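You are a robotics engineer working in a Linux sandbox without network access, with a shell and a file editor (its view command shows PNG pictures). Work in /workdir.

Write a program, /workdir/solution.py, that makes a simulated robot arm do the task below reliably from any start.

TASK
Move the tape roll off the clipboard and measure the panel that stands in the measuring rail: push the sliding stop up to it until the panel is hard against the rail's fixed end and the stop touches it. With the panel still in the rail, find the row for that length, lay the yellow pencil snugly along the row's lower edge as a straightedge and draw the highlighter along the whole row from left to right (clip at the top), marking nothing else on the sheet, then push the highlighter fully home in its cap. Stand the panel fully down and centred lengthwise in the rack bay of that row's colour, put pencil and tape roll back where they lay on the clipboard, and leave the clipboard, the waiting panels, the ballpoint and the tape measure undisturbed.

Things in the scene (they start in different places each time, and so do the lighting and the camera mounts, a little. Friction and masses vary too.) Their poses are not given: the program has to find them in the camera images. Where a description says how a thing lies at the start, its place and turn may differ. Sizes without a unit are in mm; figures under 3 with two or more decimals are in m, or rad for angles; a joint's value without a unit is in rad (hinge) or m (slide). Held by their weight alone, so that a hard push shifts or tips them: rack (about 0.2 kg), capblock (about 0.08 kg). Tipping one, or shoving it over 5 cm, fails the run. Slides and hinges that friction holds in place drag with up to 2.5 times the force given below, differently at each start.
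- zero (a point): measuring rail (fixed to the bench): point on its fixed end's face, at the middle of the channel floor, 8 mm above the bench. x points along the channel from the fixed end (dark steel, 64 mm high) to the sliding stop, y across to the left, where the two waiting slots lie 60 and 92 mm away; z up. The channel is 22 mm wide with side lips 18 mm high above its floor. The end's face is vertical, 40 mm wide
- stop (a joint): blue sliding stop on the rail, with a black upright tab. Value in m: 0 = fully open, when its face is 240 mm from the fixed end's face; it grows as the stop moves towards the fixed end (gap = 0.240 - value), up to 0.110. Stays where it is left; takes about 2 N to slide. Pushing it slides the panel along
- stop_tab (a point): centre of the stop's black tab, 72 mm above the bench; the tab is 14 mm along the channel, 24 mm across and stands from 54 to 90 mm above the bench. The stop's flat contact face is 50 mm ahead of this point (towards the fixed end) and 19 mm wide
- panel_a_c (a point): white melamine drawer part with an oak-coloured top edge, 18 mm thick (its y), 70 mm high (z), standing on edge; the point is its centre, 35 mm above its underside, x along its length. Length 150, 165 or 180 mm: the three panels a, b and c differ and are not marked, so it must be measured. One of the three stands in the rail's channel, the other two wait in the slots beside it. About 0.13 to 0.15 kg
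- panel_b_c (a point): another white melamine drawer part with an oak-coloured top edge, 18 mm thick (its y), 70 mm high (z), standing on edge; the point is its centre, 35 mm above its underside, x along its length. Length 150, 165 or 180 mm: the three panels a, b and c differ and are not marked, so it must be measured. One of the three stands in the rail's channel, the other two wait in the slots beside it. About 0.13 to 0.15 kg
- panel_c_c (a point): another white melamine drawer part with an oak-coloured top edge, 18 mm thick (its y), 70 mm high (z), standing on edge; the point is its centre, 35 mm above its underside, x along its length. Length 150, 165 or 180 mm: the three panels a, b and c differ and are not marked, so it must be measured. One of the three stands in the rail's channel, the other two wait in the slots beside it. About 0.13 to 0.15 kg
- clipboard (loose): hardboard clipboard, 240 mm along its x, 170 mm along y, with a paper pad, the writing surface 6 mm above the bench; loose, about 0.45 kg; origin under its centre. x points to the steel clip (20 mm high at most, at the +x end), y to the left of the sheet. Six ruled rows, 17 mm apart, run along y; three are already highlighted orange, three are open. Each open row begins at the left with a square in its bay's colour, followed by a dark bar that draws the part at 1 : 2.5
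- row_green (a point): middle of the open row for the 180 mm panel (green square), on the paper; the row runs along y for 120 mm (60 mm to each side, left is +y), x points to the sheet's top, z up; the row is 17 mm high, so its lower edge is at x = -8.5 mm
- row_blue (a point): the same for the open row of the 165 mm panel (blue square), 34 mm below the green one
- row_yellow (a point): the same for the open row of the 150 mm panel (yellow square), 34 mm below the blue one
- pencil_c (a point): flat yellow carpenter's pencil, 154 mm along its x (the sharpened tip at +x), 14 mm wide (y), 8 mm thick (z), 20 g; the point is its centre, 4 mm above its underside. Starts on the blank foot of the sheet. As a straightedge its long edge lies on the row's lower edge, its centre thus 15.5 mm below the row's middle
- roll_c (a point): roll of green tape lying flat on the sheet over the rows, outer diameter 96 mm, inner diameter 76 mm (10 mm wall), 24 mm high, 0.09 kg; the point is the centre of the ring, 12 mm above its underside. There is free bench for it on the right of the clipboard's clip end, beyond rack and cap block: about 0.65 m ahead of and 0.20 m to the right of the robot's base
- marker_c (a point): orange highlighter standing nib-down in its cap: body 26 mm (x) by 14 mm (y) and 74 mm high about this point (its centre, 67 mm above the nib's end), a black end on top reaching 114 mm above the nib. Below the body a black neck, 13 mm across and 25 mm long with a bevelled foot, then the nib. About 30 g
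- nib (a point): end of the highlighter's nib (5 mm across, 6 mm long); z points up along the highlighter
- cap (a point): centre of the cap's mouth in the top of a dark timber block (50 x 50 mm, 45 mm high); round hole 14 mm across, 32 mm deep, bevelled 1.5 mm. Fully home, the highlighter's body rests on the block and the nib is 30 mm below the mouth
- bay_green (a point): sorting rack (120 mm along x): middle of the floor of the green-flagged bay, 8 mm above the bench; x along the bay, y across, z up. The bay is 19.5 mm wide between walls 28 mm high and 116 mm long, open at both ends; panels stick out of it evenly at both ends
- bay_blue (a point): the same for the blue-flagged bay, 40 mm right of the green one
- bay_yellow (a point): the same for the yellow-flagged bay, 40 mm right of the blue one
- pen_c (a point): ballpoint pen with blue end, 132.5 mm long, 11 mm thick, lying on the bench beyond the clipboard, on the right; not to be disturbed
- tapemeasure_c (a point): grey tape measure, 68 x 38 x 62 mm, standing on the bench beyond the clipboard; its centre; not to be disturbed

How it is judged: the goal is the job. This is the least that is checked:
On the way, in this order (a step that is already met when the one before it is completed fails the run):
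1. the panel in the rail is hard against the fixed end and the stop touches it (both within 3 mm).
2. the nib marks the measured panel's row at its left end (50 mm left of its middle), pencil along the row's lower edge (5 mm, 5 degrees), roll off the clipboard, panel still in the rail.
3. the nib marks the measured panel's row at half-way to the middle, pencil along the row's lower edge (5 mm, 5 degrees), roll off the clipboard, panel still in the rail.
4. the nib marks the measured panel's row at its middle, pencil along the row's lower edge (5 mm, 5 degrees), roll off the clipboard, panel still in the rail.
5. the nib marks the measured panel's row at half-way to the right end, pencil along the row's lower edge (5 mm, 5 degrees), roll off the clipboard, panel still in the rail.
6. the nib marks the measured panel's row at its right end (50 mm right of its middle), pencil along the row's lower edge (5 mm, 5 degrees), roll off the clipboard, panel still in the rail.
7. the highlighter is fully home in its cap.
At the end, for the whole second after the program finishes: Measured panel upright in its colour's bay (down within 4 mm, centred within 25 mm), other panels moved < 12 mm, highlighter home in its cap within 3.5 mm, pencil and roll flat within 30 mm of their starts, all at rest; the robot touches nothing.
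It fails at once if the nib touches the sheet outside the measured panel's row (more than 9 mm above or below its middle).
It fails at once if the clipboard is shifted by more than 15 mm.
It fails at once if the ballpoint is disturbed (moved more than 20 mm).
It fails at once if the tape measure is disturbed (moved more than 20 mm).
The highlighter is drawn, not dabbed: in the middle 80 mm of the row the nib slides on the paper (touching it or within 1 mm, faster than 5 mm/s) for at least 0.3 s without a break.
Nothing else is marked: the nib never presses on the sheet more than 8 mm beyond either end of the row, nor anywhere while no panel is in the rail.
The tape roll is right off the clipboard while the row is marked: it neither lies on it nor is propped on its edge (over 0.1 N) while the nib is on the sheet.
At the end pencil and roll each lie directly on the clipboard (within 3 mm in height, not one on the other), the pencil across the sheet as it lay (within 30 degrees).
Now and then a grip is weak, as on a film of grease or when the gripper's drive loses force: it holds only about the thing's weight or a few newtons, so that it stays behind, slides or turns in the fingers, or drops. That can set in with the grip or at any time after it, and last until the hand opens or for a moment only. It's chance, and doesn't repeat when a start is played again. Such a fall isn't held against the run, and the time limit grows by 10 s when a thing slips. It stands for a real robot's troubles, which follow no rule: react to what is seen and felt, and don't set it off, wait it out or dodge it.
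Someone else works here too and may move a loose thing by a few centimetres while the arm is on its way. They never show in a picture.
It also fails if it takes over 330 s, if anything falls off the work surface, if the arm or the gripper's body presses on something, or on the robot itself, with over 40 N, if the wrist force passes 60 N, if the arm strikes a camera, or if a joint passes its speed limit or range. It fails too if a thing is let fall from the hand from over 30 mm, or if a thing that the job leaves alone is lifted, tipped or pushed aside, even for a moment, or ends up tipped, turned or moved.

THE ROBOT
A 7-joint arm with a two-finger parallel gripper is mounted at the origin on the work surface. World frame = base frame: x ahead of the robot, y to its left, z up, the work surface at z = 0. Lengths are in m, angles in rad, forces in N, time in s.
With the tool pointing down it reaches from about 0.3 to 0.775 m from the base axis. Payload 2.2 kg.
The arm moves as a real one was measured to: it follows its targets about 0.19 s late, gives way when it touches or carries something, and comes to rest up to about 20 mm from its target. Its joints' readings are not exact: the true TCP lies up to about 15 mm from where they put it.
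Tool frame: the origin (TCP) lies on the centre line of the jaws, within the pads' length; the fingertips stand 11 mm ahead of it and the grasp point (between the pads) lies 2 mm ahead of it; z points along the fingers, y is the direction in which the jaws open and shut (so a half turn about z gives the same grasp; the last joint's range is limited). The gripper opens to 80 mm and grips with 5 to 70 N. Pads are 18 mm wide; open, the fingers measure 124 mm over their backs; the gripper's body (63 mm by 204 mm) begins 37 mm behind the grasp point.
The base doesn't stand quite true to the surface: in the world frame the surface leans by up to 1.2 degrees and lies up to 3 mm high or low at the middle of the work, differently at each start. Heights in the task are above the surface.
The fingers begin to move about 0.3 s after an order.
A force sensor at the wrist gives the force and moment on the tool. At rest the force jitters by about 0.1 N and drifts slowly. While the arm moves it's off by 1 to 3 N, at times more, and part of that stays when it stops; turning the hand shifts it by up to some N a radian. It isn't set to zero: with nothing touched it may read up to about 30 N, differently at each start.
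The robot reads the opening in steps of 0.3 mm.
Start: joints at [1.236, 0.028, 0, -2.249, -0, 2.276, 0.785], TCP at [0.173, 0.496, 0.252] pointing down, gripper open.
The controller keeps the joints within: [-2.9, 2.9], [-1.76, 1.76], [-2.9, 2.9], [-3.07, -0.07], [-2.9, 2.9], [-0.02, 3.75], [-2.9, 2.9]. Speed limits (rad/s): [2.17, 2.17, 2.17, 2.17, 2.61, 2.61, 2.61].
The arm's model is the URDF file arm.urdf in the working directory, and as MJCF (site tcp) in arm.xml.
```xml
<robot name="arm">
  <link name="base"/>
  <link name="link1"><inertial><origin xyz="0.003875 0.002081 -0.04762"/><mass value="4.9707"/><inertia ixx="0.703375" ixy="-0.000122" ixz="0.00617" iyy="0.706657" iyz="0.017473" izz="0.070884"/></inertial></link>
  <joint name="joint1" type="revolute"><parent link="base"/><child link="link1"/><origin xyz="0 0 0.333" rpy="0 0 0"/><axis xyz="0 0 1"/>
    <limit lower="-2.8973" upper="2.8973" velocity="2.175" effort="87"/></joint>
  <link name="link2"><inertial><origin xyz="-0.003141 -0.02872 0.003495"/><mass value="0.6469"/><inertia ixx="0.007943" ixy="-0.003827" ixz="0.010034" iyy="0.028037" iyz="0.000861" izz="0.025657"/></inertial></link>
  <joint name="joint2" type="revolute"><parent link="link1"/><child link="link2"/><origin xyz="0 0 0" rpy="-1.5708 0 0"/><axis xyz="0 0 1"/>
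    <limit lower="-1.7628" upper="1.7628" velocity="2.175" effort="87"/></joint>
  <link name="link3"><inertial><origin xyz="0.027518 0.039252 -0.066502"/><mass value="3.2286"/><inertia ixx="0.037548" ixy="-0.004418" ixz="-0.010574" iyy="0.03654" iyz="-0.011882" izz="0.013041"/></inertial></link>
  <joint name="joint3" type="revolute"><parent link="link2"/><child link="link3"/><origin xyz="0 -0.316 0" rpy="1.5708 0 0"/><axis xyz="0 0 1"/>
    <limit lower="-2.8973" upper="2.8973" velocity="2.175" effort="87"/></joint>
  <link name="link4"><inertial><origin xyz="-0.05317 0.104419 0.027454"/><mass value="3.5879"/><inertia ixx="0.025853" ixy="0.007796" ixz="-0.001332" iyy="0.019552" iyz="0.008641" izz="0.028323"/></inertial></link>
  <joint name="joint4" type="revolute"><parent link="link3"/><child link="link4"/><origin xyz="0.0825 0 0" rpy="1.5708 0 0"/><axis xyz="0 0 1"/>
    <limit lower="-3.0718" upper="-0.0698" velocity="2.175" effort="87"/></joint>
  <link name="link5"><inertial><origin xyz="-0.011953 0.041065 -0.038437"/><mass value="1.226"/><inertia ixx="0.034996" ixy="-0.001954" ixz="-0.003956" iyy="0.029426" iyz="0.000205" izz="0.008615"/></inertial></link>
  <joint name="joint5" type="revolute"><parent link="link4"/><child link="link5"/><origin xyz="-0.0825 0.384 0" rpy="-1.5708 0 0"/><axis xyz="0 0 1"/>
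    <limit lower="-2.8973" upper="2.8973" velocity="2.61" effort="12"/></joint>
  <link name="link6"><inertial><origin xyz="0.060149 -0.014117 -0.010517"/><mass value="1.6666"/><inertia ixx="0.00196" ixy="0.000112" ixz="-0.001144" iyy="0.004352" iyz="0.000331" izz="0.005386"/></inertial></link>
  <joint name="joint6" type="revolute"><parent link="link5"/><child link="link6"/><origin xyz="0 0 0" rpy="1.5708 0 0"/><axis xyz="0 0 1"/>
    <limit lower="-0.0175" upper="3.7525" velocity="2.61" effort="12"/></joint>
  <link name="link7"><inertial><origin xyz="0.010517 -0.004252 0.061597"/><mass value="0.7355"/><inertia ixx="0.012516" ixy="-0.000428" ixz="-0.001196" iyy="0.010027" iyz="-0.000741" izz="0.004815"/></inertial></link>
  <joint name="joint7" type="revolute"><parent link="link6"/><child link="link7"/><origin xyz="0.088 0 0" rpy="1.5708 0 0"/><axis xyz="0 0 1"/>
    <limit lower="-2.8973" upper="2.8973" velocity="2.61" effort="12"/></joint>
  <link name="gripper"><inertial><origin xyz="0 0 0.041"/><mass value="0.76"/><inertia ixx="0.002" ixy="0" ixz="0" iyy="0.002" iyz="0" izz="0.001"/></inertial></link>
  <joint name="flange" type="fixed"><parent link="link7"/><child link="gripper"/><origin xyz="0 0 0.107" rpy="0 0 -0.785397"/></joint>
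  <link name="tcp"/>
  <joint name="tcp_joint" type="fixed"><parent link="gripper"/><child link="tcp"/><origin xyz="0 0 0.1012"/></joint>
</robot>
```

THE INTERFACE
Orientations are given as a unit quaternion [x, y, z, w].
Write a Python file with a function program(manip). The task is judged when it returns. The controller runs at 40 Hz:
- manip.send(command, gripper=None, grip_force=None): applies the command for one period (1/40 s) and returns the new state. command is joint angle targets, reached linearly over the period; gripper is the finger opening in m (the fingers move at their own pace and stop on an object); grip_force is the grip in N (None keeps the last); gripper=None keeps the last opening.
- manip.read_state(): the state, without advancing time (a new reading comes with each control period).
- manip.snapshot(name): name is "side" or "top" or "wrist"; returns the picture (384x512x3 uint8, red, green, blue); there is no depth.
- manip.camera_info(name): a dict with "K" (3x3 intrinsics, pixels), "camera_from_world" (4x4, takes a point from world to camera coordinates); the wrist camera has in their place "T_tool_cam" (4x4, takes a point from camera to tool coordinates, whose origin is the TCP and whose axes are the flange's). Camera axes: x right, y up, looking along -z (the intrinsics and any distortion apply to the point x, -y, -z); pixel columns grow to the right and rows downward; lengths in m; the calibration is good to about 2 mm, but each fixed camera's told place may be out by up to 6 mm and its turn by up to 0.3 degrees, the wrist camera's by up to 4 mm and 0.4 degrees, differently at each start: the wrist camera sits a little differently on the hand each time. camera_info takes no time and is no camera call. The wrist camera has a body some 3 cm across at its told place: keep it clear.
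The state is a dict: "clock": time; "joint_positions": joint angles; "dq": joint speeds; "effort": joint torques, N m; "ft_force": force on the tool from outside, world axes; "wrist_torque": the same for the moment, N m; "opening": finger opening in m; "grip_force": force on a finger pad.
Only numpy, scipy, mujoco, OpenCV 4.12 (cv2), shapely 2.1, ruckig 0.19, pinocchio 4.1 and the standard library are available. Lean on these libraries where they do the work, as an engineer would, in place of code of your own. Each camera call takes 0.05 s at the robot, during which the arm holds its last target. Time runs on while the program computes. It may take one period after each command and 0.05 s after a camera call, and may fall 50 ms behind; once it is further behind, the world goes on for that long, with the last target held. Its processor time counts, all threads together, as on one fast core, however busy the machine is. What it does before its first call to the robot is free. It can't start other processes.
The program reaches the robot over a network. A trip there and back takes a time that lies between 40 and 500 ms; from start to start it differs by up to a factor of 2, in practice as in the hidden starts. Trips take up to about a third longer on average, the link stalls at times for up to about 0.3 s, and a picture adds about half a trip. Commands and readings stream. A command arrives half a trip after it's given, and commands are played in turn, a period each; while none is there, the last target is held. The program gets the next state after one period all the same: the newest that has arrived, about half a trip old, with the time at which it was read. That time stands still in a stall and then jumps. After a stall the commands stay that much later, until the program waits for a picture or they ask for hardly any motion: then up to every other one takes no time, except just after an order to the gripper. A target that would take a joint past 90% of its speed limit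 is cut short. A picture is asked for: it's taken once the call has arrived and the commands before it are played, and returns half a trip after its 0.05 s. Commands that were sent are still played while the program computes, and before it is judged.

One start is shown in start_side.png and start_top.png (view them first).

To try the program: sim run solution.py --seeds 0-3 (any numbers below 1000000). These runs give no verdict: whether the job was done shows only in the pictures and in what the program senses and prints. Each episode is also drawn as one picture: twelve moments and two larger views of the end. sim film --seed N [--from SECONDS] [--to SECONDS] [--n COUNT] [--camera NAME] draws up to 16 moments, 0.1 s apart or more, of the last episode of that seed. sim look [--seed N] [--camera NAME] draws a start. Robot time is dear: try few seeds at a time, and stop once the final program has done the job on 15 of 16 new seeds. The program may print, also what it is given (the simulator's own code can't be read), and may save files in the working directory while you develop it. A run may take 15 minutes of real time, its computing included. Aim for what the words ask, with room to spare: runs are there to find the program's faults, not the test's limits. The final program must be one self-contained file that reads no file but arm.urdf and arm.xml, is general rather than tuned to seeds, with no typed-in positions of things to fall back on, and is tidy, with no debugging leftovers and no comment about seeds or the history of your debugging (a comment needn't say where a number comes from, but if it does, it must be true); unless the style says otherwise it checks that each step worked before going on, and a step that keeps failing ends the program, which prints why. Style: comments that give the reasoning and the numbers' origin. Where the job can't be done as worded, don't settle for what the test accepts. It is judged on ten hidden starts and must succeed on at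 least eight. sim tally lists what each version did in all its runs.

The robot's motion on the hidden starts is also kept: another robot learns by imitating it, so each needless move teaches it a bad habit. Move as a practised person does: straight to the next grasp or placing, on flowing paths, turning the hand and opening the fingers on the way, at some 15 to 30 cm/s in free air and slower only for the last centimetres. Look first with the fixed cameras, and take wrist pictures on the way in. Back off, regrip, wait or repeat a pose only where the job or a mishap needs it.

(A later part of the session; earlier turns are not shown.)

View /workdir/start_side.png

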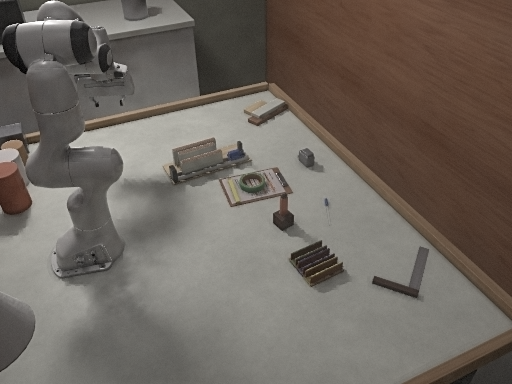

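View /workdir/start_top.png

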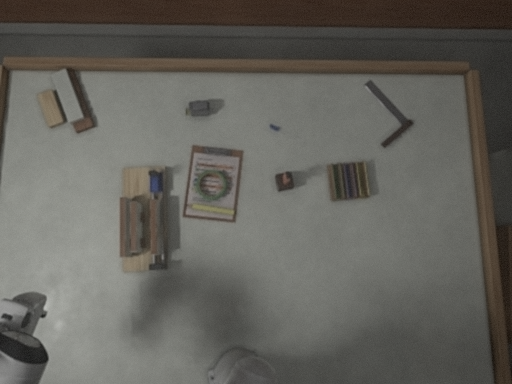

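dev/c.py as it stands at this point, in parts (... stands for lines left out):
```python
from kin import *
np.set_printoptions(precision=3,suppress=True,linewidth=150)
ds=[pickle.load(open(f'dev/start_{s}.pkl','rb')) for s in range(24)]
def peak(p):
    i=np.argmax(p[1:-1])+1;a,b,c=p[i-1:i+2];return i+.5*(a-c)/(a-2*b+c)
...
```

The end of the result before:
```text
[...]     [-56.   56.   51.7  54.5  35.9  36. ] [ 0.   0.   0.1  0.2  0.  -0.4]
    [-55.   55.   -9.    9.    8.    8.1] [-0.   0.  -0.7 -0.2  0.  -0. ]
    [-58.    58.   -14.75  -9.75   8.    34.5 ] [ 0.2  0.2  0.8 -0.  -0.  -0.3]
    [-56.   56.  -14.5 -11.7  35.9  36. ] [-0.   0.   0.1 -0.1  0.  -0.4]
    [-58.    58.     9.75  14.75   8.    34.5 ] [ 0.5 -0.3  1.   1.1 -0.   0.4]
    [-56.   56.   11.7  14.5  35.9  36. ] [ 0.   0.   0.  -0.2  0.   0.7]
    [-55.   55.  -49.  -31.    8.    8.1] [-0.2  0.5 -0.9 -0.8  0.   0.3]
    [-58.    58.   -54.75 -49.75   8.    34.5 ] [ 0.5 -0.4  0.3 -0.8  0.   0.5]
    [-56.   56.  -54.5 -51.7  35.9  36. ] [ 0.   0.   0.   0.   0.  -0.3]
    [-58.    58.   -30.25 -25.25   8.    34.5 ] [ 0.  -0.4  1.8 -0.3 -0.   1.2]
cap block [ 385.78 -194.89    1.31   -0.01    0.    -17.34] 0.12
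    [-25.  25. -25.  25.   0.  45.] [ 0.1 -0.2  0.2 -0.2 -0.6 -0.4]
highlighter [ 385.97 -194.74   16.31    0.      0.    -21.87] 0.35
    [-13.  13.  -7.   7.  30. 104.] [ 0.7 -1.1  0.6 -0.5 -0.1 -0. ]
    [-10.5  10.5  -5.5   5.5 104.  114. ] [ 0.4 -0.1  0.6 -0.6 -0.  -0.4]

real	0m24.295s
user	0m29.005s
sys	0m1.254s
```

```bash
cd /workdir; python3 - <<'E'
import re
s=open('src/10_base.py').read()
s=s.replace("from scipy.ndimage import map_coordinates\n","from scipy.linalg import block_diag\n").replace("from dataclasses import dataclass\n","from dataclasses import dataclass\nfrom itertools import permutations\n")
s=s.replace("from shapely import MultiPoint, Point, box","from shapely import MultiPoint")
s=s.replace('''def yaw_of(''','''def nudge(delta):
    """4x4 pose from x, y, z in mm and a rotation vector in degrees."""
    return shift(*delta[:3]) @ turn(*np.radians(delta[3:]))


def difference(frame, pose):
    """The `nudge` that takes `frame` to `pose`."""
    relative = inv(frame) @ pose
    return np.r_[relative[:3, 3] / MM, np.degrees(rotvec(relative))]


def lying(x, y, z, yaw):
    """Level pose at x, y, z in mm, turned by `yaw` in rad."""
    return shift(x, y, z) @ turn(z=yaw)


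def yaw_of(''')
s=s.replace('''def at_height(pose, height):
    """`pose` moved vertically to `height` mm in the base frame."""
    return raised(pose, height - pose[2, 3] / MM)
''','''def height_of(pose):
    return pose[2, 3] / MM


def at_height(pose, height):
    """`pose` moved vertically to `height` mm above the bench."""
    return raised(pose, height - height_of(pose))


def apart(first, second):
    """Horizontal distance between two poses, in mm."""
    return np.linalg.norm(first[:2, 3] - second[:2, 3]) / MM
''')
open('src/10_base.py','w').write(s)

s=open('src/20_arm.py').read()
s=s.replace('''        self.gravity = np.array([0, 0, -GRAVITY])
''','''        self.gravity = np.array([0, 0, -GRAVITY])
        self.base, self.joint_offsets = np.eye(4), np.zeros(7)
''').replace("self.target = self.kinematics(self.q)[0]","self.target = self.tool_pose(self.q)")
s=s.replace('''    def rigid_torque(''','''    def tool_pose(self, q):
        """Calibrated pose of the tool over the bench for the joint readings `q`."""
        return self.base @ self.kinematics(q + self.joint_offsets)[0]

    def calibrate(self, base, joint_offsets):
        """Take on a better calibration, without moving."""
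        self.base, self.joint_offsets = base, joint_offsets
        self.target = self.tool_pose(self.q)

    def rigid_torque(''')
s=s.replace('''        q = q.copy()
        q[2] +=''','''        q, pose = q.copy(), inv(self.base) @ pose
        q[2] +=''').replace("now, jac = self.kinematics(q)\n","now, jac = self.kinematics(q + self.joint_offsets)\n")
s=s.replace('''return self.kinematics(self.state["joint_positions"])[0]''','''return self.tool_pose(self.state["joint_positions"])''')
a=s.index("        q, dq = new[");b=s.index("            nominal = ")
s=s[:a]+'''        q, dq = new["joint_positions"], new["dq"]
        acceleration = (dq - old["dq"]) / period
        seen = ((new["effort"] + old["effort"]) / 2 - self.load_torque(q)
                - self.rigid_torque((q + old["joint_positions"]) / 2, acceleration, self.gravity))
        # The rigid-body model is least exact in brisk motion, so learn little from that.
        rate = 0.15 / (1 + np.sum(acceleration[:6] ** 2) / 0.7 ** 2 + np.sum(dq[:6] ** 2) / 0.4 ** 2)
        for side, sign in enumerate((-1, 1)):
            # A moving joint shows its level; a stuck one shows that its level is at least that.
            moving = (sign * dq > 0.003) & (sign * old["dq"] > 0.003)
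            stuck = (np.abs(dq) < 0.003) & (sign * (seen - self.levels[side]) > 0.1)
            change = rate * (seen - self.levels[side])
            self.levels[side] += change * (moving + 0.3 * stuck)
            self.levels[1 - side] += 0.5 * change * moving
'''+s[b:]
s=s.replace("        self.torque_offset = np.zeros(7)\n","").replace("[.9, 1.2, .6, .9, .6, .72, .53]","[.95, 1.2, .65, .9, .8, .73, .52]").replace("[-.33, -2.05, .2, .78, 0., -.14, 0.]","[-.25, -2.1, .3, .8, -.05, -.12, 0.]")
open('src/20_arm.py','w').write(s)
E
cat > src/30_vision.py <<'E'

# ---------------------------------------------------------------- vision

BENCH = np.array([135., 133., 126.])  # pictures are balanced so that the lit bench has this colour


def block(x, y, z, top, side=None, yaw=0., weight=1.):
    """One coloured box of a model, from its extents in mm (turned by `yaw` about the model's z).

    `weight` is the say its edges have in a fit; a box of weight 0 only colours and hides things.
    """
    low, high = np.array([x, y, z]).T * MM
    return np.r_[low, high, yaw, weight, top, top if side is None else side]


class Thing:
    """A model made of boxes, and its pose over the bench."""

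    def __init__(self, name, blocks, pose=None):
        self.name, self.blocks = name, blocks
        self.pose = np.eye(4) if pose is None else pose
        rows = np.array(blocks)
        self.low, self.high, self.weights = rows[:, :3], rows[:, 3:6], rows[:, 7]
        self.top, self.side = rows[:, 8:11], rows[:, 11:14]
        self.axes = Rotation.from_euler("z", rows[:, 6:7]).as_matrix()
        bits = (np.arange(8)[:, None] >> np.arange(3)) & 1
        corners = np.where(bits, self.high[:, None], self.low[:, None])
        self.corners = corners @ self.axes.transpose(0, 2, 1)

    def at(self, pose):
        return Thing(self.name, self.blocks, pose)

    def points(self):
        return apply(self.pose, self.corners.reshape(-1, 3))

    def footprint(self):
        """Outline on the bench, in mm."""
        return MultiPoint(self.points()[:, :2] / MM).convex_hull

    def heights(self):
        """Lowest and highest point, in mm."""
        z = self.points()[:, 2] / MM
        return z.min(), z.max()

    def edge_samples(self, spacing):
        """Points along the boxes' edges, with the edges' directions and weights."""
        samples = []
        pairs = [(i, i + bit) for bit in (1, 2, 4) for i in range(8) if not i & bit]
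        for corners, weight in zip(self.corners, self.weights):
            is_flat = corners[4, 2] - corners[0, 2] < 0.5 * MM
            for i, j in pairs:
                edge = corners[j] - corners[i]
                length = np.sqrt(edge @ edge)
                if weight and length > 4 * MM and not (is_flat and i < 4):
                    count = max(2, round(length / spacing))
                    points = corners[i] + np.arange(1, count + 1)[:, None] / (count + 1) * edge
                    samples.append(np.hstack([points, np.full((count, 4), [*edge / length, weight])]))
        samples = np.vstack(samples)
        return samples[:, :3], samples[:, 3:6], samples[:, 6]

    def hit(self, origin, rays):
        """Depth and colour where rays first meet the model (depth inf for a miss)."""
        start = apply(inv(self.pose), origin) @ self.axes
        rays = (self.pose[:3, :3] @ self.axes).transpose(2, 0, 1).astype(np.float32) @ rays.T.astype(np.float32)
        first, second = (np.float32(side - start).T[..., None] / (rays + 1e-9) for side in (self.low, self.high))
        near = np.minimum(first, second)
        enter, leave = near.max(0), np.maximum(first, second).min(0)
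        depth = np.where((enter < leave) & (enter > 0), enter, np.inf)
        which, each = depth.argmin(0), np.arange(depth.shape[1])
        on_top = near[2, which, each] == enter[which, each]
        return depth[which, each], np.where(on_top[:, None], self.top[which], self.side[which])


def contrast_to_bench(colours):
    """Brightness and two hue channels, zero for the bench. Hue, which shadows spare, counts most."""
    red, green, blue = np.moveaxis(np.log((colours + 15) / (BENCH + 15)), -1, 0)
    return np.float32(np.stack([(red + green + blue) / 6, 2 * (red - green), red + green - 2 * blue], -1))


class View:
    """A colour-balanced picture with its camera (x right, y down, z ahead)."""

    def __init__(self, image, tint, intrinsics, pose):
        image = np.float32(image / tint)
        self.image = np.float32(image * BENCH / np.percentile(image[::4, ::4].min(2), 75))
        self.intrinsics, self.pose = intrinsics, pose
        self.blind = np.zeros(image.shape[:2], np.uint8)  # pixels hidden by the fingers
        self.joints = None                                # arm pose, for wrist pictures

    def project(self, points):
        pixels = apply(inv(self.pose), points) @ self.intrinsics.T
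        return pixels[:, :2] / np.maximum(pixels[:, 2:], 0.01)

    def sees(self, pixels, blind=None):
        blind = self.blind if blind is None else blind
        inside = np.all((pixels >= 3) & (pixels < np.array(blind.shape[::-1]) - 3), 1)
        column, row = np.where(inside[:, None], pixels, 0).astype(int).T
        return inside & (blind[row, column] == 0)

    def covered(self, things):
        """The blind pixels together with those that `things` cover."""
        mask = np.zeros_like(self.blind)
        for thing in things:
            for corners in self.project(thing.points()).reshape(-1, 8, 2):
                cv2.fillConvexPoly(mask, cv2.convexHull(np.int32(corners)), 1)
        return cv2.dilate(mask, np.ones((5, 5))) | self.blind

    def colours_at(self, points, shape, blur=0.):
        """The picture resampled at a grid of points in space."""
        image = cv2.GaussianBlur(self.image, (0, 0), blur) if blur else self.image
        grid = np.float32(self.project(points)).reshape(*shape, 2)
        return cv2.remap(image, grid, None, cv2.INTER_LINEAR, borderMode=cv2.BORDER_REPLICATE)

    def render(self, things, pixels):
        """Depth and colour that the models predict at `pixels`; bare bench has depth inf."""
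        rays = np.c_[pixels, np.ones(len(pixels))] @ (self.pose[:3, :3] @ inv(self.intrinsics)).T
        depth, colour = np.full(len(rays), np.inf), np.tile(BENCH, (len(rays), 1))
        for thing in things:
            its_depth, its_colour = thing.hit(self.pose[:3, 3], rays)
            nearer = its_depth < depth
            depth[nearer], colour[nearer] = its_depth[nearer], its_colour[nearer]
        return depth, colour

    # -- coarse search

    def search(self, thing, span, turns, cell, hidden_by=()):
        """Slide the model's looks over the picture, both laid out flat in cells of `cell` mm.

        Covers +-`span` mm in x and y and the `turns` (degrees) about the present pose, moves
        the thing to the best match, and returns its likeness (1 is perfect).
        """
        low, high = thing.heights()
        level = low + 0.6 * (high - low)
        outline = np.array(thing.footprint().exterior.coords)
        centre = (outline.min(0) + outline.max(0)) / 2
        pivot = shift(*centre, level)
        half = int((np.linalg.norm(outline - centre, axis=1).max() + 0.3 * (high - low) + 8) / cell)
        slack = np.int32(np.broadcast_to(span, 2) / cell)

        def grid(nx, ny):
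            x, y = np.mgrid[-nx:nx + 1, -ny:ny + 1] * cell * MM
            return apply(pivot, np.c_[x.ravel(), y.ravel(), np.zeros(x.size)]), x.shape

        points, shape = grid(*(half + slack))
        cell_pixels = cell * MM * self.intrinsics[0, 0] / np.linalg.norm(pivot[:3, 3] - self.pose[:3, 3])
        valid = np.float32(self.sees(self.project(points), self.covered(hidden_by))).reshape(shape)
        picture = contrast_to_bench(self.colours_at(points, shape, 0.6 * cell_pixels)) * valid[..., None]
        power = np.sum(picture ** 2, 2)

        points, shape = grid(half, half)
        depth, colour = self.render([thing], self.project(points))
        looks = contrast_to_bench(cv2.GaussianBlur(colour.reshape(*shape, 3), (0, 0), 0.7))
        area = cv2.dilate(np.float32(np.isfinite(depth)).reshape(shape), np.ones((5, 5)))

        def correlate(image, template):
            return cv2.matchTemplate(image, template, cv2.TM_CCORR)

        best = (-1, thing.pose)
        for angle in turns:
            rotation = cv2.getRotationMatrix2D((half, half), float(angle), 1)
            template, inside = (cv2.warpAffine(a, rotation, shape) for a in (looks, area))
            own = np.sum(template ** 2, 2)
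            # The added shares keep a faint or barely visible patch from passing as a match.
            likeness = correlate(picture, template) / np.sqrt(
                (correlate(power, inside) + 0.1 * own.sum()) * (correlate(valid, own) + 0.1 * own.sum())) * 1.1
            index = np.unravel_index(likeness.argmax(), likeness.shape)
            if likeness[index] > best[0]:
                move = lying(*(np.array(index) - slack) * cell, 0, np.radians(angle))
                best = (likeness[index], pivot @ move @ inv(pivot) @ thing.pose)
        thing.pose = best[1]
        return best[0]

    # -- fine fit

    def visible_edges(self, thing, others):
        """Edge samples that show: points, normals in the picture, colour change across, weights."""
        distance = np.linalg.norm(thing.pose[:3, 3] - self.pose[:3, 3])
        points, directions, weights = thing.edge_samples(max(2 * MM, distance / 70))
        keep = self.sees(self.project(apply(thing.pose, points)))
        points, directions, weights = points[keep], directions[keep], weights[keep]
        placed = apply(thing.pose, points)
        pixels = self.project(placed)
        along = self.project(apply(thing.pose, points + directions * MM)) - pixels
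        length = np.linalg.norm(along, axis=1) + 1e-9
        normals = along[:, ::-1] * [1, -1] / length[:, None]
        steps = np.array([-0.05, 0.05, -0.7, 0.7])[:, None, None]
        depth, colour = self.render([thing, *others], (pixels + steps * normals).reshape(-1, 2))
        depth, colour = depth.reshape(4, -1), colour.reshape(4, -1, 3)
        shows = np.abs(depth[:2] - apply(inv(self.pose), placed)[:, 2]).min(0) < 1.5 * MM
        # Two edges within a pixel of each other cannot be told apart.
        alone = np.abs(colour[:2] - colour[2:]).max((0, 2)) < 40
        # Shading and shadows change brightness, so a change of hue counts for more.
        change, grey = colour[1] - colour[0], colour[1] + colour[0]
        grey /= np.linalg.norm(grey, axis=1, keepdims=True)
        change -= 0.7 * grey * np.sum(change * grey, 1, keepdims=True)
        # Samples crowd together on an edge that points at the camera.
        weights = weights * np.minimum(1, length * distance / MM / self.intrinsics[0, 0])
        keep = shows & alone & (np.linalg.norm(change, axis=1) > 15)
        return points[keep], normals[keep], change[keep], weights[keep]

    def find_edges(self, pixels, normals, change, reach):
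        """Distance in pixels along each normal to the best matching edge, and its strength (1 as expected)."""
        steps = np.arange(-reach - 1.5, reach + 1.6, 0.5)
        profile = 0
        for aside in (-1.5, 0, 1.5):
            grid = (pixels + aside * normals[:, ::-1] * [1, -1])[:, None] + steps[:, None] * normals[:, None]
            colours = cv2.remap(self.image, np.float32(grid), None, cv2.INTER_LINEAR,
                                borderMode=cv2.BORDER_REPLICATE)
            profile = profile + np.einsum("nkc,nc->nk", colours, change) / 3
        slope = (profile[:, 4:] + profile[:, 3:-1] - profile[:, 1:-3] - profile[:, :-4]) / 2
        steps = steps[2:-2]
        best = 1 + (slope * np.exp(-0.5 * (steps / reach) ** 2))[:, 1:-1].argmax(1)
        before, peak, after = (slope[np.arange(len(best)), best + k] for k in (-1, 0, 1))
        fraction = np.clip(0.5 * (before - after) / np.minimum(before - 2 * peak + after, -1e-6), -1, 1)
        return steps[best] + 0.5 * fraction, peak / np.sum(change ** 2, 1)

    def fit(self, thing, prior, others=(), reaches=(6, 3.5, 2)):
        """Refine `thing.pose` on the picture's edges, searching `reaches` pixels in turn.

        `prior` is the covariance of the `nudge` to be found. Returns the share of the
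        model's edges that were found, and the information matrix they give on the pose.
        """
        start, x, stiffness = thing.pose, np.zeros(6), inv(prior)
        for reach in reaches:
            points, normals, change, weights = self.visible_edges(thing, others)
            if len(points) < 10:
                return 0., np.zeros((6, 6))
            pixels = self.project(apply(thing.pose, points))
            distance, strength = self.find_edges(pixels, normals, change, reach)
            found = np.sum(pixels * normals, 1) + distance
            trust = np.clip(2.5 * strength - 0.25, 0, 1)

            def residual(x):
                return np.sum(self.project(apply(start @ nudge(x), points)) * normals, 1) - found

            slopes = np.array([residual(x + step) - residual(x - step) for step in 0.01 * np.eye(6)]).T / 0.02
            for width in (reach, reach / 2, reach / 4, reach / 4):
                errors = residual(x)
                say = weights * trust / (1 + (errors / width) ** 2)
                information = slopes.T * say @ slopes
                x = x - np.linalg.solve(information + stiffness, slopes.T @ (say * errors) + stiffness @ x)
            thing.pose = start @ nudge(x)
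        return np.average((trust > 0.3) & (np.abs(residual(x)) < 1.5), weights=weights), information


def spread(x, y, z, roll, pitch, yaw):
    """Covariance of a `nudge` from standard deviations in mm and degrees."""
    return np.diag(np.square([x, y, z, roll, pitch, yaw]) + 1e-6)

E
cat > src/40_models.py <<'E'

# ---------------------------------------------------------------- models
# Sizes come from the task's description or were measured in wrist pictures; colours are typical
# picture values. Unless noted, a model's origin is the middle of its underside.

WHITE, BLACK, GREY, STEEL = (160, 158, 154), (28, 27, 25), (98, 100, 98), (105, 105, 106)
GREEN, BLUE, YELLOW, ORANGE = (52, 112, 60), (45, 62, 125), (150, 138, 62), (150, 85, 45)
HARDBOARD, OAK, PINE, WALNUT = (118, 76, 52), (140, 96, 70), (135, 110, 75), (50, 33, 26)
MELAMINE = (118, 115, 108)

PAPER = 6                            # height of the writing surface
FLOOR = 8                            # height of the rail's channel floor and of the bays' floors
SLOTS = (0, 60, 92)                  # channel and waiting slots, across the rail
ROW_X = {180: 38, 165: 4, 150: -30}  # middle of each panel's row on the clipboard
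BAY_Y = {180: 40, 165: 0, 150: -40}  # middle of each panel's bay in the rack
COLOUR_NAME = {180: "green", 165: "blue", 150: "yellow"}


def clipboard_model():
    def printed(x, height, y, colour):
        return block((x - height / 2, x + height / 2), y, (PAPER, PAPER + 0.02), colour)

    blocks = [block((-120, 120), (-85, 85), (0, 3), HARDBOARD, weight=0.2),
              block((-111.7, 93.6), (-75, 75), (3, PAPER), WHITE, weight=0.5),
              block((95, 117), (-45, 45), (3, 12), STEEL, weight=0),
              block((95, 99), (-32, 32), (16, 20), STEEL, weight=0)]
    for (length, x), colour in zip(ROW_X.items(), (GREEN, BLUE, YELLOW)):
        blocks += [printed(x, 9, (53, 62), colour), printed(x, 3.3, (48 - length / 2.5, 48), BLACK),
                   printed(x + 17, 9, (53.5, 62), GREY), printed(x + 17, 9, (-60.2, 53.5), ORANGE)]
    blocks += [printed(x, 3, (end, 60), GREY) for x, end in ((74, 10), (-56, -30), (-63, 0))]
    return Thing("clipboard", blocks)


def pencil_model():
    return Thing("pencil", [block((-77, 57), (-7, 7), (0, 8), YELLOW, (125, 113, 48)),
                            block((57, 71), (-4.5, 4.5), (1, 7), OAK),
                            block((71, 77), (-1.6, 1.6), (2.8, 5.2), BLACK)])


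def roll_model():
    blocks = []
    for yaw in np.arange(20) * np.pi / 10:
        blocks += [block((39.7, 47.3), (-7.5, 7.5), (0, 24), GREEN, yaw=yaw),
                   block((37.7, 39.7), (-6.3, 6.3), (0, 24), OAK, HARDBOARD, yaw=yaw, weight=0)]
    return Thing("tape roll", blocks)


def panel_model(length):
    """The oak strip stops just short of the white faces, which outlines it sharply."""
    half = length / 2
    return Thing("panel", [block((-half, half), (-9, 9), (0, 70), (150, 146, 138), MELAMINE, weight=0),
                           block((0.9 - half, half - 0.9), (-8.1, 8.1), (70, 70.1), OAK)])


def rail_model():
    """Origin on the bench, under the middle of the fixed end's face."""
    lips = [block((0, 304), y, (FLOOR, 26), (165, 163, 160), GREY, weight=0) for y in ((11, 16), (-16, -11))]
    return Thing("rail", [block((-20, 310), (-21.5, 115.5), (0, FLOOR), PINE, weight=0.5),
                          block((-14, 0), (-19.7, 19.7), (FLOOR, 64), (50, 50, 50), BLACK), *lips])


def stop_model():
    """Origin on the bench, under the middle of the contact face."""
    return Thing("stop", [block((0, 64), (-9.5, 9.5), (9, 48), BLUE),
                          block((0, 62), (-20, 20), (27, 32), BLUE),
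                          block((43.3, 56.7), (-11.7, 11.7), (48, 90), (40, 40, 38))])


def loaded_rail_model():
    """The rail with a stop and panels of middling size and place: enough to find it by."""
    panels = [block((22, 187), (y - 9, y + 9), (FLOOR, 78), OAK, MELAMINE, weight=0) for y in SLOTS]
    stop = block((230, 292), (-20, 20), (27, 45), BLUE, weight=0)
    return Thing("rail", [*rail_model().blocks, *panels, stop])


def rack_model():
    """The painted stripes on the wall tops are its most exact marks."""
    wood, shade = (135, 100, 72), (92, 62, 42)
    blocks = [block((-60, 60), (-61, 61), (0, FLOOR), (112, 80, 56), weight=0.2)]
    stripes = ((78, 135, 78), (80, 92, 160), (190, 175, 88))
    floors = ((36, 72, 38), (36, 46, 92), (105, 96, 44))
    for y, stripe, floor in zip(BAY_Y.values(), stripes, floors):
        blocks.append(block((-55, 55), (y - 9, y + 9), (FLOOR, FLOOR + 0.1), floor, weight=0.3))
        for side in (-1, 1):
            wall, paint = (sorted(y + side * np.array(across)) for across in ((9.75, 15), (11.75, 14.45)))
            blocks += [block((-58, 58), wall, (FLOOR, 35), wood, shade, weight=0),
                       block((-56, 56), paint, (35.8, 35.9), stripe)]
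    return Thing("rack", blocks)


def cap_block_model():
    return Thing("cap block", [block((-24.85, 24.85), (-24.85, 24.85), (0, 45), WALNUT, (36, 25, 20)),
                               block((-13, 13), (-13, 13), (45, 45.2), (32, 32, 32), weight=0)])


def highlighter_model():
    """Origin at the nib's end. Rounded corners make it look a little slimmer than it is."""
    return Thing("highlighter", [block((-12.3, 12.3), (-6.6, 6.6), (30, 104), (135, 72, 40)),
                                 block((-10.3, 10.3), (-5, 5), (104, 114), (40, 40, 40)),
                                 block((-5.5, 5.5), (-5.5, 5.5), (6, 30), BLACK, weight=0),
                                 block((-2.2, 2.2), (-2.2, 2.2), (0, 6), ORANGE, weight=0)])


def capped_highlighter_model():
    """The two together, as the top camera sees them."""
    body = block((-13, 13), (-7, 7), (45, 119), (135, 72, 40), weight=0)
    end = block((-10, 10), (-5, 5), (119, 129), (40, 40, 40), weight=0)
    return Thing("cap block", [*cap_block_model().blocks, body, end])


def tape_measure_model():
    return Thing("tape measure", [block((-34, 34), (-19, 19), (0, 62), (72, 73, 74), (55, 56, 56))])


def pen_end_model():
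    """Only the ballpoint's blue end stands out from the bench."""
    return Thing("ballpoint", [block((-5.5, 5.5), (-15, 15), (0, 11), (50, 60, 110))])


def fingers_model(opening):
    """In the tool frame."""
    blocks = []
    for side in (-1, 1):
        tip, shank = (sorted(side * (opening / 2 + np.array(across))) for across in ((0, 15), (0, 27)))
        blocks += [block((-8, 7.5), tip, (-8, 10), BLACK), block((-11, 11), shank, (-30, -6), GREY)]
    return Thing("fingers", blocks)

E
cat > src/50_scene.py <<'E'

# ---------------------------------------------------------------- calibration

class Calibration:
    """Kalman filter for everything that is told only roughly, fed by the pictures the job needs anyway.

    Its state holds the errors of the joint readings, of both cameras' mounts and of the bench's
    plane, and x, y and yaw of each landmark: a thing with an exact model that stands level.
    Units are mm and degrees.
    """

    JOINTS, WRIST, TOP, PLANE = slice(0, 7), slice(7, 13), slice(13, 19), slice(19, 22)
    PLANAR = [0, 1, 5]  # x, y and yaw within a `nudge`

    def __init__(self, arm, vertical):
        self.arm = arm
        wrist, top = arm.manip.camera_info("wrist"), arm.manip.camera_info("top")
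        self.intrinsics = {"wrist": wrist["K"], "top": top["K"]}
        self.mounts = {"wrist": wrist["T_tool_cam"] @ DOWN, "top": inv(top["camera_from_world"]) @ DOWN}
        self.mean = np.r_[np.zeros(20), np.degrees([-vertical[1], vertical[0]])]
        # The stated tolerances; the wrist joints' readings were seen to be out by a degree or two.
        deviations = [.4, .3, .4, .4, 1.2, 1.2, 2., *[2.5] * 3, *[.25] * 3, *[3.5] * 3, *[.2] * 3, 2.5, .2, .2]
        self.covariance = np.diag(np.square(deviations))
        self.landmarks = {}
        self.publish()

    def base(self, mean):
        """The robot's base over the bench, whose height is given for the middle of the work."""
        height, *lean = mean[self.PLANE]
        return shift(550) @ inv(nudge([550, 0, height, *lean, 0]))

    def wrist_mount(self, mean):
        return self.mounts["wrist"] @ nudge(mean[self.WRIST])

    def camera(self, joints, mean=None):
        """Pose of the wrist camera at the joint readings `joints`, or of the top camera for None."""
        mean = self.mean if mean is None else mean
        if joints is None:
            return self.base(mean) @ self.mounts["top"] @ nudge(mean[self.TOP])
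        tool = self.arm.kinematics(joints + np.radians(mean[self.JOINTS]))[0]
        return self.base(mean) @ tool @ self.wrist_mount(mean)

    def landmark_pose(self, thing, mean):
        x, y, yaw = mean[self.landmarks[thing]]
        return lying(x, y, height_of(thing.pose), np.radians(yaw))

    def publish(self):
        self.arm.calibrate(self.base(self.mean), np.radians(self.mean[self.JOINTS]))
        for thing in self.landmarks:
            thing.pose = self.landmark_pose(thing, self.mean)

    def slopes(self, function, indices):
        """Jacobian of `function(mean)`, which depends only on the state at `indices`."""
        centre = function(self.mean)
        result = np.zeros((len(centre), len(self.mean)))
        for index in indices:
            result[:, index] = (function(self.mean + 0.01 * np.eye(len(self.mean))[index]) - centre) / 0.01
        return result

    def restart(self, thing, pose):
        """Know no more of a landmark than that it is near `pose`."""
        if thing not in self.landmarks:
            self.landmarks[thing] = np.arange(3) + len(self.mean)
            self.mean = np.r_[self.mean, np.zeros(3)]
            self.covariance = block_diag(self.covariance, np.eye(3))
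        where = self.landmarks[thing]
        self.mean[where] = [*pose[:2, 3] / MM, np.degrees(yaw_of(pose))]
        self.covariance[where, :] = self.covariance[:, where] = 0
        self.covariance[where, where] = np.square([30, 30, 10])

    def see_fingertips(self, image):
        """Place the wrist camera by the fully open fingers, which stand dark against the bench."""
        def predict(mean):
            # The corners that outline the pads, as measured in calibrated pictures.
            corners = np.array([[5.9, -40, 9.4], [5.9, 40, 9.4], [-5.6, -40, 8.6], [-5.6, 40, 8.6]]) * MM
            pixels = apply(inv(self.wrist_mount(mean)), corners) @ self.intrinsics["wrist"].T
            return np.r_[pixels[:2, 1] / pixels[:2, 2], pixels[2:, 0] / pixels[2:, 2]]

        def peak(profile, first):
            i = profile[1:-1].argmax() + 1
            before, top, after = profile[i - 1:i + 2]
            return first + i + 0.5 * (before - after) / (before - 2 * top + after)

        down, right = np.gradient(cv2.GaussianBlur(np.float32(image).mean(2), (0, 0), 0.8))
        expected = predict(self.mean)
        seen = expected.copy()
        for k, inward in enumerate((1, -1)):
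            row, column = int(expected[k]), int(expected[k + 2])
            outer = slice(column - 30 * inward - 8, column - 30 * inward + 8)
            seen[k] = peak(-down[row - 25:row + 25, outer].mean(1), row - 25)
            lower = slice(int(seen[k]) + 36, int(seen[k]) + 44)
            seen[k + 2] = peak(inward * right[lower, column - 28:column + 28].mean(0), column - 28)
        slopes = self.slopes(predict, range(7, 13))
        variance = slopes @ self.covariance @ slopes.T + 0.7 ** 2 * np.eye(4)
        if (seen - expected) @ inv(variance) @ (seen - expected) > 30:
            raise Failure("the wrist camera does not show the fingertips where they should be")
        gain = self.covariance @ slopes.T @ inv(variance)
        self.mean = self.mean + gain @ (seen - expected)
        self.covariance = self.covariance - gain @ slopes @ self.covariance

    def see(self, view, thing, guess, others=(), reaches=(8, 5, 3, 2), model=None):
        """Fit a landmark from the coarse pose `guess` and learn from it; returns the share of edges found."""
        guess = inv(view.pose) @ guess
        if thing not in self.landmarks:
            thing.pose = view.pose @ guess
            self.restart(thing, thing.pose)
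        # What a fit is good to at best, for the blur of the picture and the faults of the model.
        noise = spread(2, 2, 8, 3, 3, .7) if view.joints is None else spread(.25, .25, .6, .4, .4, .08)

        def predict():
            def relative(mean):
                return inv(self.camera(view.joints, mean)) @ self.landmark_pose(thing, mean)
            centre = relative(self.mean)
            slopes = self.slopes(lambda mean: difference(centre, relative(mean)),
                                 [*range(22), *self.landmarks[thing]])
            return centre, slopes, slopes @ self.covariance @ slopes.T + noise

        # Fit as if the thing had been moved, then judge whether it has.
        expected, slopes, variance = predict()
        prior = variance + spread(30, 30, 0, 0, 0, 10)
        fitted = (model or thing).at(view.pose @ guess)
        share, information = view.fit(fitted, prior, others, reaches)
        if share < 0.45:
            return share
        found = inv(view.pose) @ fitted.pose
        planar = np.ix_(self.PLANAR, self.PLANAR)
        surprise = difference(expected, found)[self.PLANAR]
        if surprise @ inv((variance + inv(information + inv(prior)))[planar]) @ surprise > 16:
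            self.restart(thing, fitted.pose)
            expected, slopes, variance = predict()

        # The edges' pull on the pose, freed of the prior the fit was made with.
        pull = information @ difference(expected, found) + inv(prior) @ difference(guess, found)
        remaining = inv(information + inv(variance))
        gain = self.covariance @ slopes.T @ inv(variance)
        self.mean = self.mean + gain @ remaining @ pull
        self.covariance = self.covariance - gain @ (variance - remaining) @ gain.T
        self.publish()
        view.pose = self.camera(view.joints)
        return share

E
cat > dev/e.py <<'E'
from h import *
ims=[]
for s in range(24):
    d=pickle.load(open(f'dev/start_{s}.pkl','rb'));t0=time.process_time()
    im=d['top'];tint=np.median(im[100:300,100:400].reshape(-1,3),0);tint/=tint.mean()
    v=View(im,tint,d['top_i']['K'],inv(d['top_i']['camera_from_world'])@DOWN);found=[];out=[]
    for t,turns in ((loaded_rail_model(),range(-24,25,8)),(clipboard_model(),range(-24,25,8)),(rack_model(),range(-24,25,8)),(capped_highlighter_model(),(-30,0,30)),(tape_measure_model(),range(0,180,30)),(pen_end_model(),(-20,0,20))):
        t.pose=shift(550,0,0);a=v.search(t,(330,520),turns,5,found);b=v.search(t,20,(-6,-3,0,3,6),2.5,found)
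        found.append(t);out.append('%.2f %.2f %4d %4d %3d|'%(a,b,*pp(t.pose)[[0,1,5]]))
    c=found[1]
    for t,turns in ((roll_model(),[0]),(pencil_model(),(-8,-4,0,4,8))):
        t.pose=c.pose@lying(0,0,6,np.pi/2);a=v.search(t,(115,60),turns,2.5);found.append(t);out.append('%.2f %4d %4d %3d|'%(a,*pp(inv(c.pose)@t.pose)[[0,1,5]]))
    print(s,*out,round(time.process_time()-t0,2))
    o=cv2.resize(np.uint8(np.clip(v.image[...,::-1],0,255)),None,fx=1.5,fy=1.5)
    for t in found:cv2.polylines(o,[cv2.convexHull(np.int32(v.project(t.points())*1.5))],True,(255,255,0))
    ims.append(o[130:470,120:620])
cv2.imwrite('dev/v.png',vs([hs(ims[i*4:i*4+4]) for i in range(6)]))
E
python3 dev/e.py
```

View /workdir/dev/v.png

```text
0 0.78 0.78  397  253  -8| 0.48 0.49  650  -90  -5| 0.72 0.74  420 -312   5| 0.85 0.81  392 -192 -23| 0.89 0.90  775  112 126| 0.76 0.76  822  -79  13| 0.52    5   -4  89| 0.77  -89   -7  89| 0.74
1 0.65 0.69  255  342   6| 0.45 0.45  627  110   0| 0.70 0.72  405 -315  -3| 0.83 0.81  580  -97   6| 0.84 0.69  865 -474  35| 0.73 0.72  792 -147  13| 0.53   15    7  89| 0.80  -84   -7  93| 0.72
2 0.74 0.74  373  265  -5| 0.46 0.48  622   15   3| 0.71 0.73  427 -417 -11| 0.87 0.82  540 -200 -23| 0.82 0.84  807   47  62| 0.66 0.67  802  -72 -13| 0.50   -6   15  89| 0.79  -89    9  89| 0.7
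3 0.69 0.70  322  267   0| 0.38 0.38  647   22   8| 0.74 0.72  572 -332 -11| 0.87 0.82  440 -275  -6| 0.84 0.84  812   80  65| 0.68 0.67  790  -95 -13| 0.54    7    1  89| 0.76  -91   12  85| 0.71
4 0.66 0.70  354  373  -8| 0.36 0.39  540   80  -3| 0.80 0.77  450 -287  -5| 0.86 0.81  637 -200  -3| 0.89 0.90  775  144  65| 0.71 0.70  757 -129 -13| 0.52    0    0  89| 0.73  -88    7  89| 0.71
5 0.73 0.73  361  252  -5| 0.46 0.47  557   80   5| 0.70 0.73  530 -440 -11| 0.85 0.80  487 -175 -23| 0.86 0.88  819   37 116| 0.71 0.72  770  -82 -13| 0.50    3   12  89| 0.78  -88   -7  86| 0.71
6 0.68 0.70  338  330  -1| 0.34 0.37  552  145   5| 0.74 0.71  567 -330  -5| 0.80 0.62  750  492 -23| 0.85 0.89  797  217  65| 0.62 0.61  780 -115  13| 0.45    7    1  89| 0.75  -85   -7  89| 0.71
7 0.76 0.75  356  240  -5| 0.38 0.38  610   17   0| 0.79 0.77  510 -295   5| 0.88 0.86  632 -165  -6| 0.83 0.82  760   60 156| 0.65 0.66  802  -97  13| 0.56  -12    0  89| 0.77  -89  -10  86| 0.71
8 0.70 0.73  360  217   3| 0.44 0.44  572 -117  -3| 0.71 0.72  477 -417  -1| 0.83 0.79  442 -272 -23| 0.87 0.66  887 -474  35| 0.67 0.67  830 -145 -13| 0.54  -11  -10  89| 0.78  -84   -9  89| 0.71
9 0.72 0.72  372  247   3| 0.42 0.45  550   60   5| 0.72 0.72  545 -327  11| 0.85 0.78  480 -159  35| 0.86 0.71  877 -485  35| 0.67 0.66  810  -97  13| 0.54   11   16  89| 0.75  -89   12  93| 0.7
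10 0.67 0.67  308  335  -5| 0.48 0.46  582   60   5| 0.68 0.68  455 -367  11| 0.79 0.58  757  492 -23| 0.86 0.70  885 -472  35| 0.73 0.72  760 -157  13| 0.47    1  -10  89| 0.77  -89    7  93| 0.7
11 0.75 0.76  349  265  -8| 0.49 0.50  520  -49   5| 0.74 0.73  490 -420 -11| 0.85 0.79  485 -277  23| 0.87 0.88  810   80  53| 0.77 0.76  747 -102 -13| 0.50   -2    2  89| 0.78  -83   -5  89| 0.69
12 0.75 0.78  378  245  -5| 0.50 0.50  617   22   0| 0.70 0.70  532 -297 -11| 0.84 0.64  755  495 -23| 0.83 0.83  790  137  65| 0.75 0.74  760 -130 -13| 0.54  -12   20  89| 0.79  -87   12  89| 0.69
13 0.59 0.61  318  402  -5| 0.43 0.42  550  122  -3| 0.63 0.64  365 -317 -11| 0.83 0.78  520 -287  23| 0.84 0.86  772  242 116| 0.68 0.66  820 -127 -13| 0.44    6   17  89| 0.74  -90    5  94| 0.7
14 0.68 0.72  318  285   6| 0.42 0.41  520   95   0| 0.72 0.71  417 -457   5| 0.83 0.60  750  500 -23| 0.83 0.89  787  227 116| 0.60 0.61  787  -82 -13| 0.52    5  -20  89| 0.79  -87    7  89| 0.69
15 0.69 0.71  342  293  -8| 0.42 0.41  645   90   5| 0.64 0.62  537 -312  -1| 0.80 0.57  755  499 -23| 0.78 0.81  835  164 126| 0.59 0.58  760 -100  13| 0.45    6   12  89| 0.75  -89    5  93| 0.69
16 0.75 0.78  330  310  -1| 0.56 0.52  535   47   8| 0.66 0.73  400 -467   5| 0.86 0.83  482 -262   6| 0.83 0.83  765  102  65| 0.70 0.69  760  -80 -13| 0.48   -8   -3  89| 0.78  -84   -8  89| 0.7
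17 0.63 0.66  328  237  -1| 0.38 0.36  562   35  -8| 0.60 0.63  465 -352   1| 0.77 0.70  507 -192  23| 0.83 0.85  782   64  96| 0.63 0.62  765  -85 -13| 0.51   10   11  89| 0.76  -89    5  89| 0.69
18 0.76 0.74  358  237  -5| 0.31 0.33  507   82  -8| 0.76 0.74  565 -330   3| 0.81 0.75  595  -87  23| 0.87 0.73  862 -492  35| 0.78 0.78  762 -102  13| 0.46    9  -16  89| 0.74  -89    7  86| 0.69
19 0.68 0.70  306  340  -5| 0.38 0.40  630  120   3| 0.67 0.70  372 -312   3| 0.81 0.59  755  502 -23| 0.81 0.85  827   60 113| 0.68 0.69  757 -110  13| 0.50    5    2  89| 0.74  -90   -7  89| 0.69
20 0.66 0.72  290  367  -1| 0.38 0.40  652  -15   5| 0.56 0.55  515 -437  11| 0.81 0.61  750  490 -23| 0.85 0.90  830   70  65| 0.73 0.72  795 -157  13| 0.51    5    4  89| 0.74  -88   -4  86| 0.69
21 0.70 0.68  313  305  -5| 0.42 0.44  635  -55   3| 0.75 0.76  547 -437 -11| 0.85 0.81  425 -292  23| 0.84 0.65  835 -520  35| 0.52 0.51  830 -135 -13| 0.42   -7   -2  89| 0.73  -87    7  85| 0.69
22 0.71 0.71  372  264   3| 0.35 0.40  607   32   5| 0.78 0.76  435 -330   5| 0.84 0.76  465 -189  23| 0.86 0.69  835 -520  35| 0.66 0.67  807  -67  13| 0.52    4   -5  89| 0.77  -88   -7  89| 0.69
23 0.75 0.76  331  305  -5| 0.40 0.42  642   -2  -3| 0.72 0.70  570 -387  -5| 0.85 0.77  470 -250  23| 0.81 0.84  825   37  83| 0.68 0.70  742 -152  13| 0.50    8  -17  89| 0.77  -93    7  94| 0.7
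```

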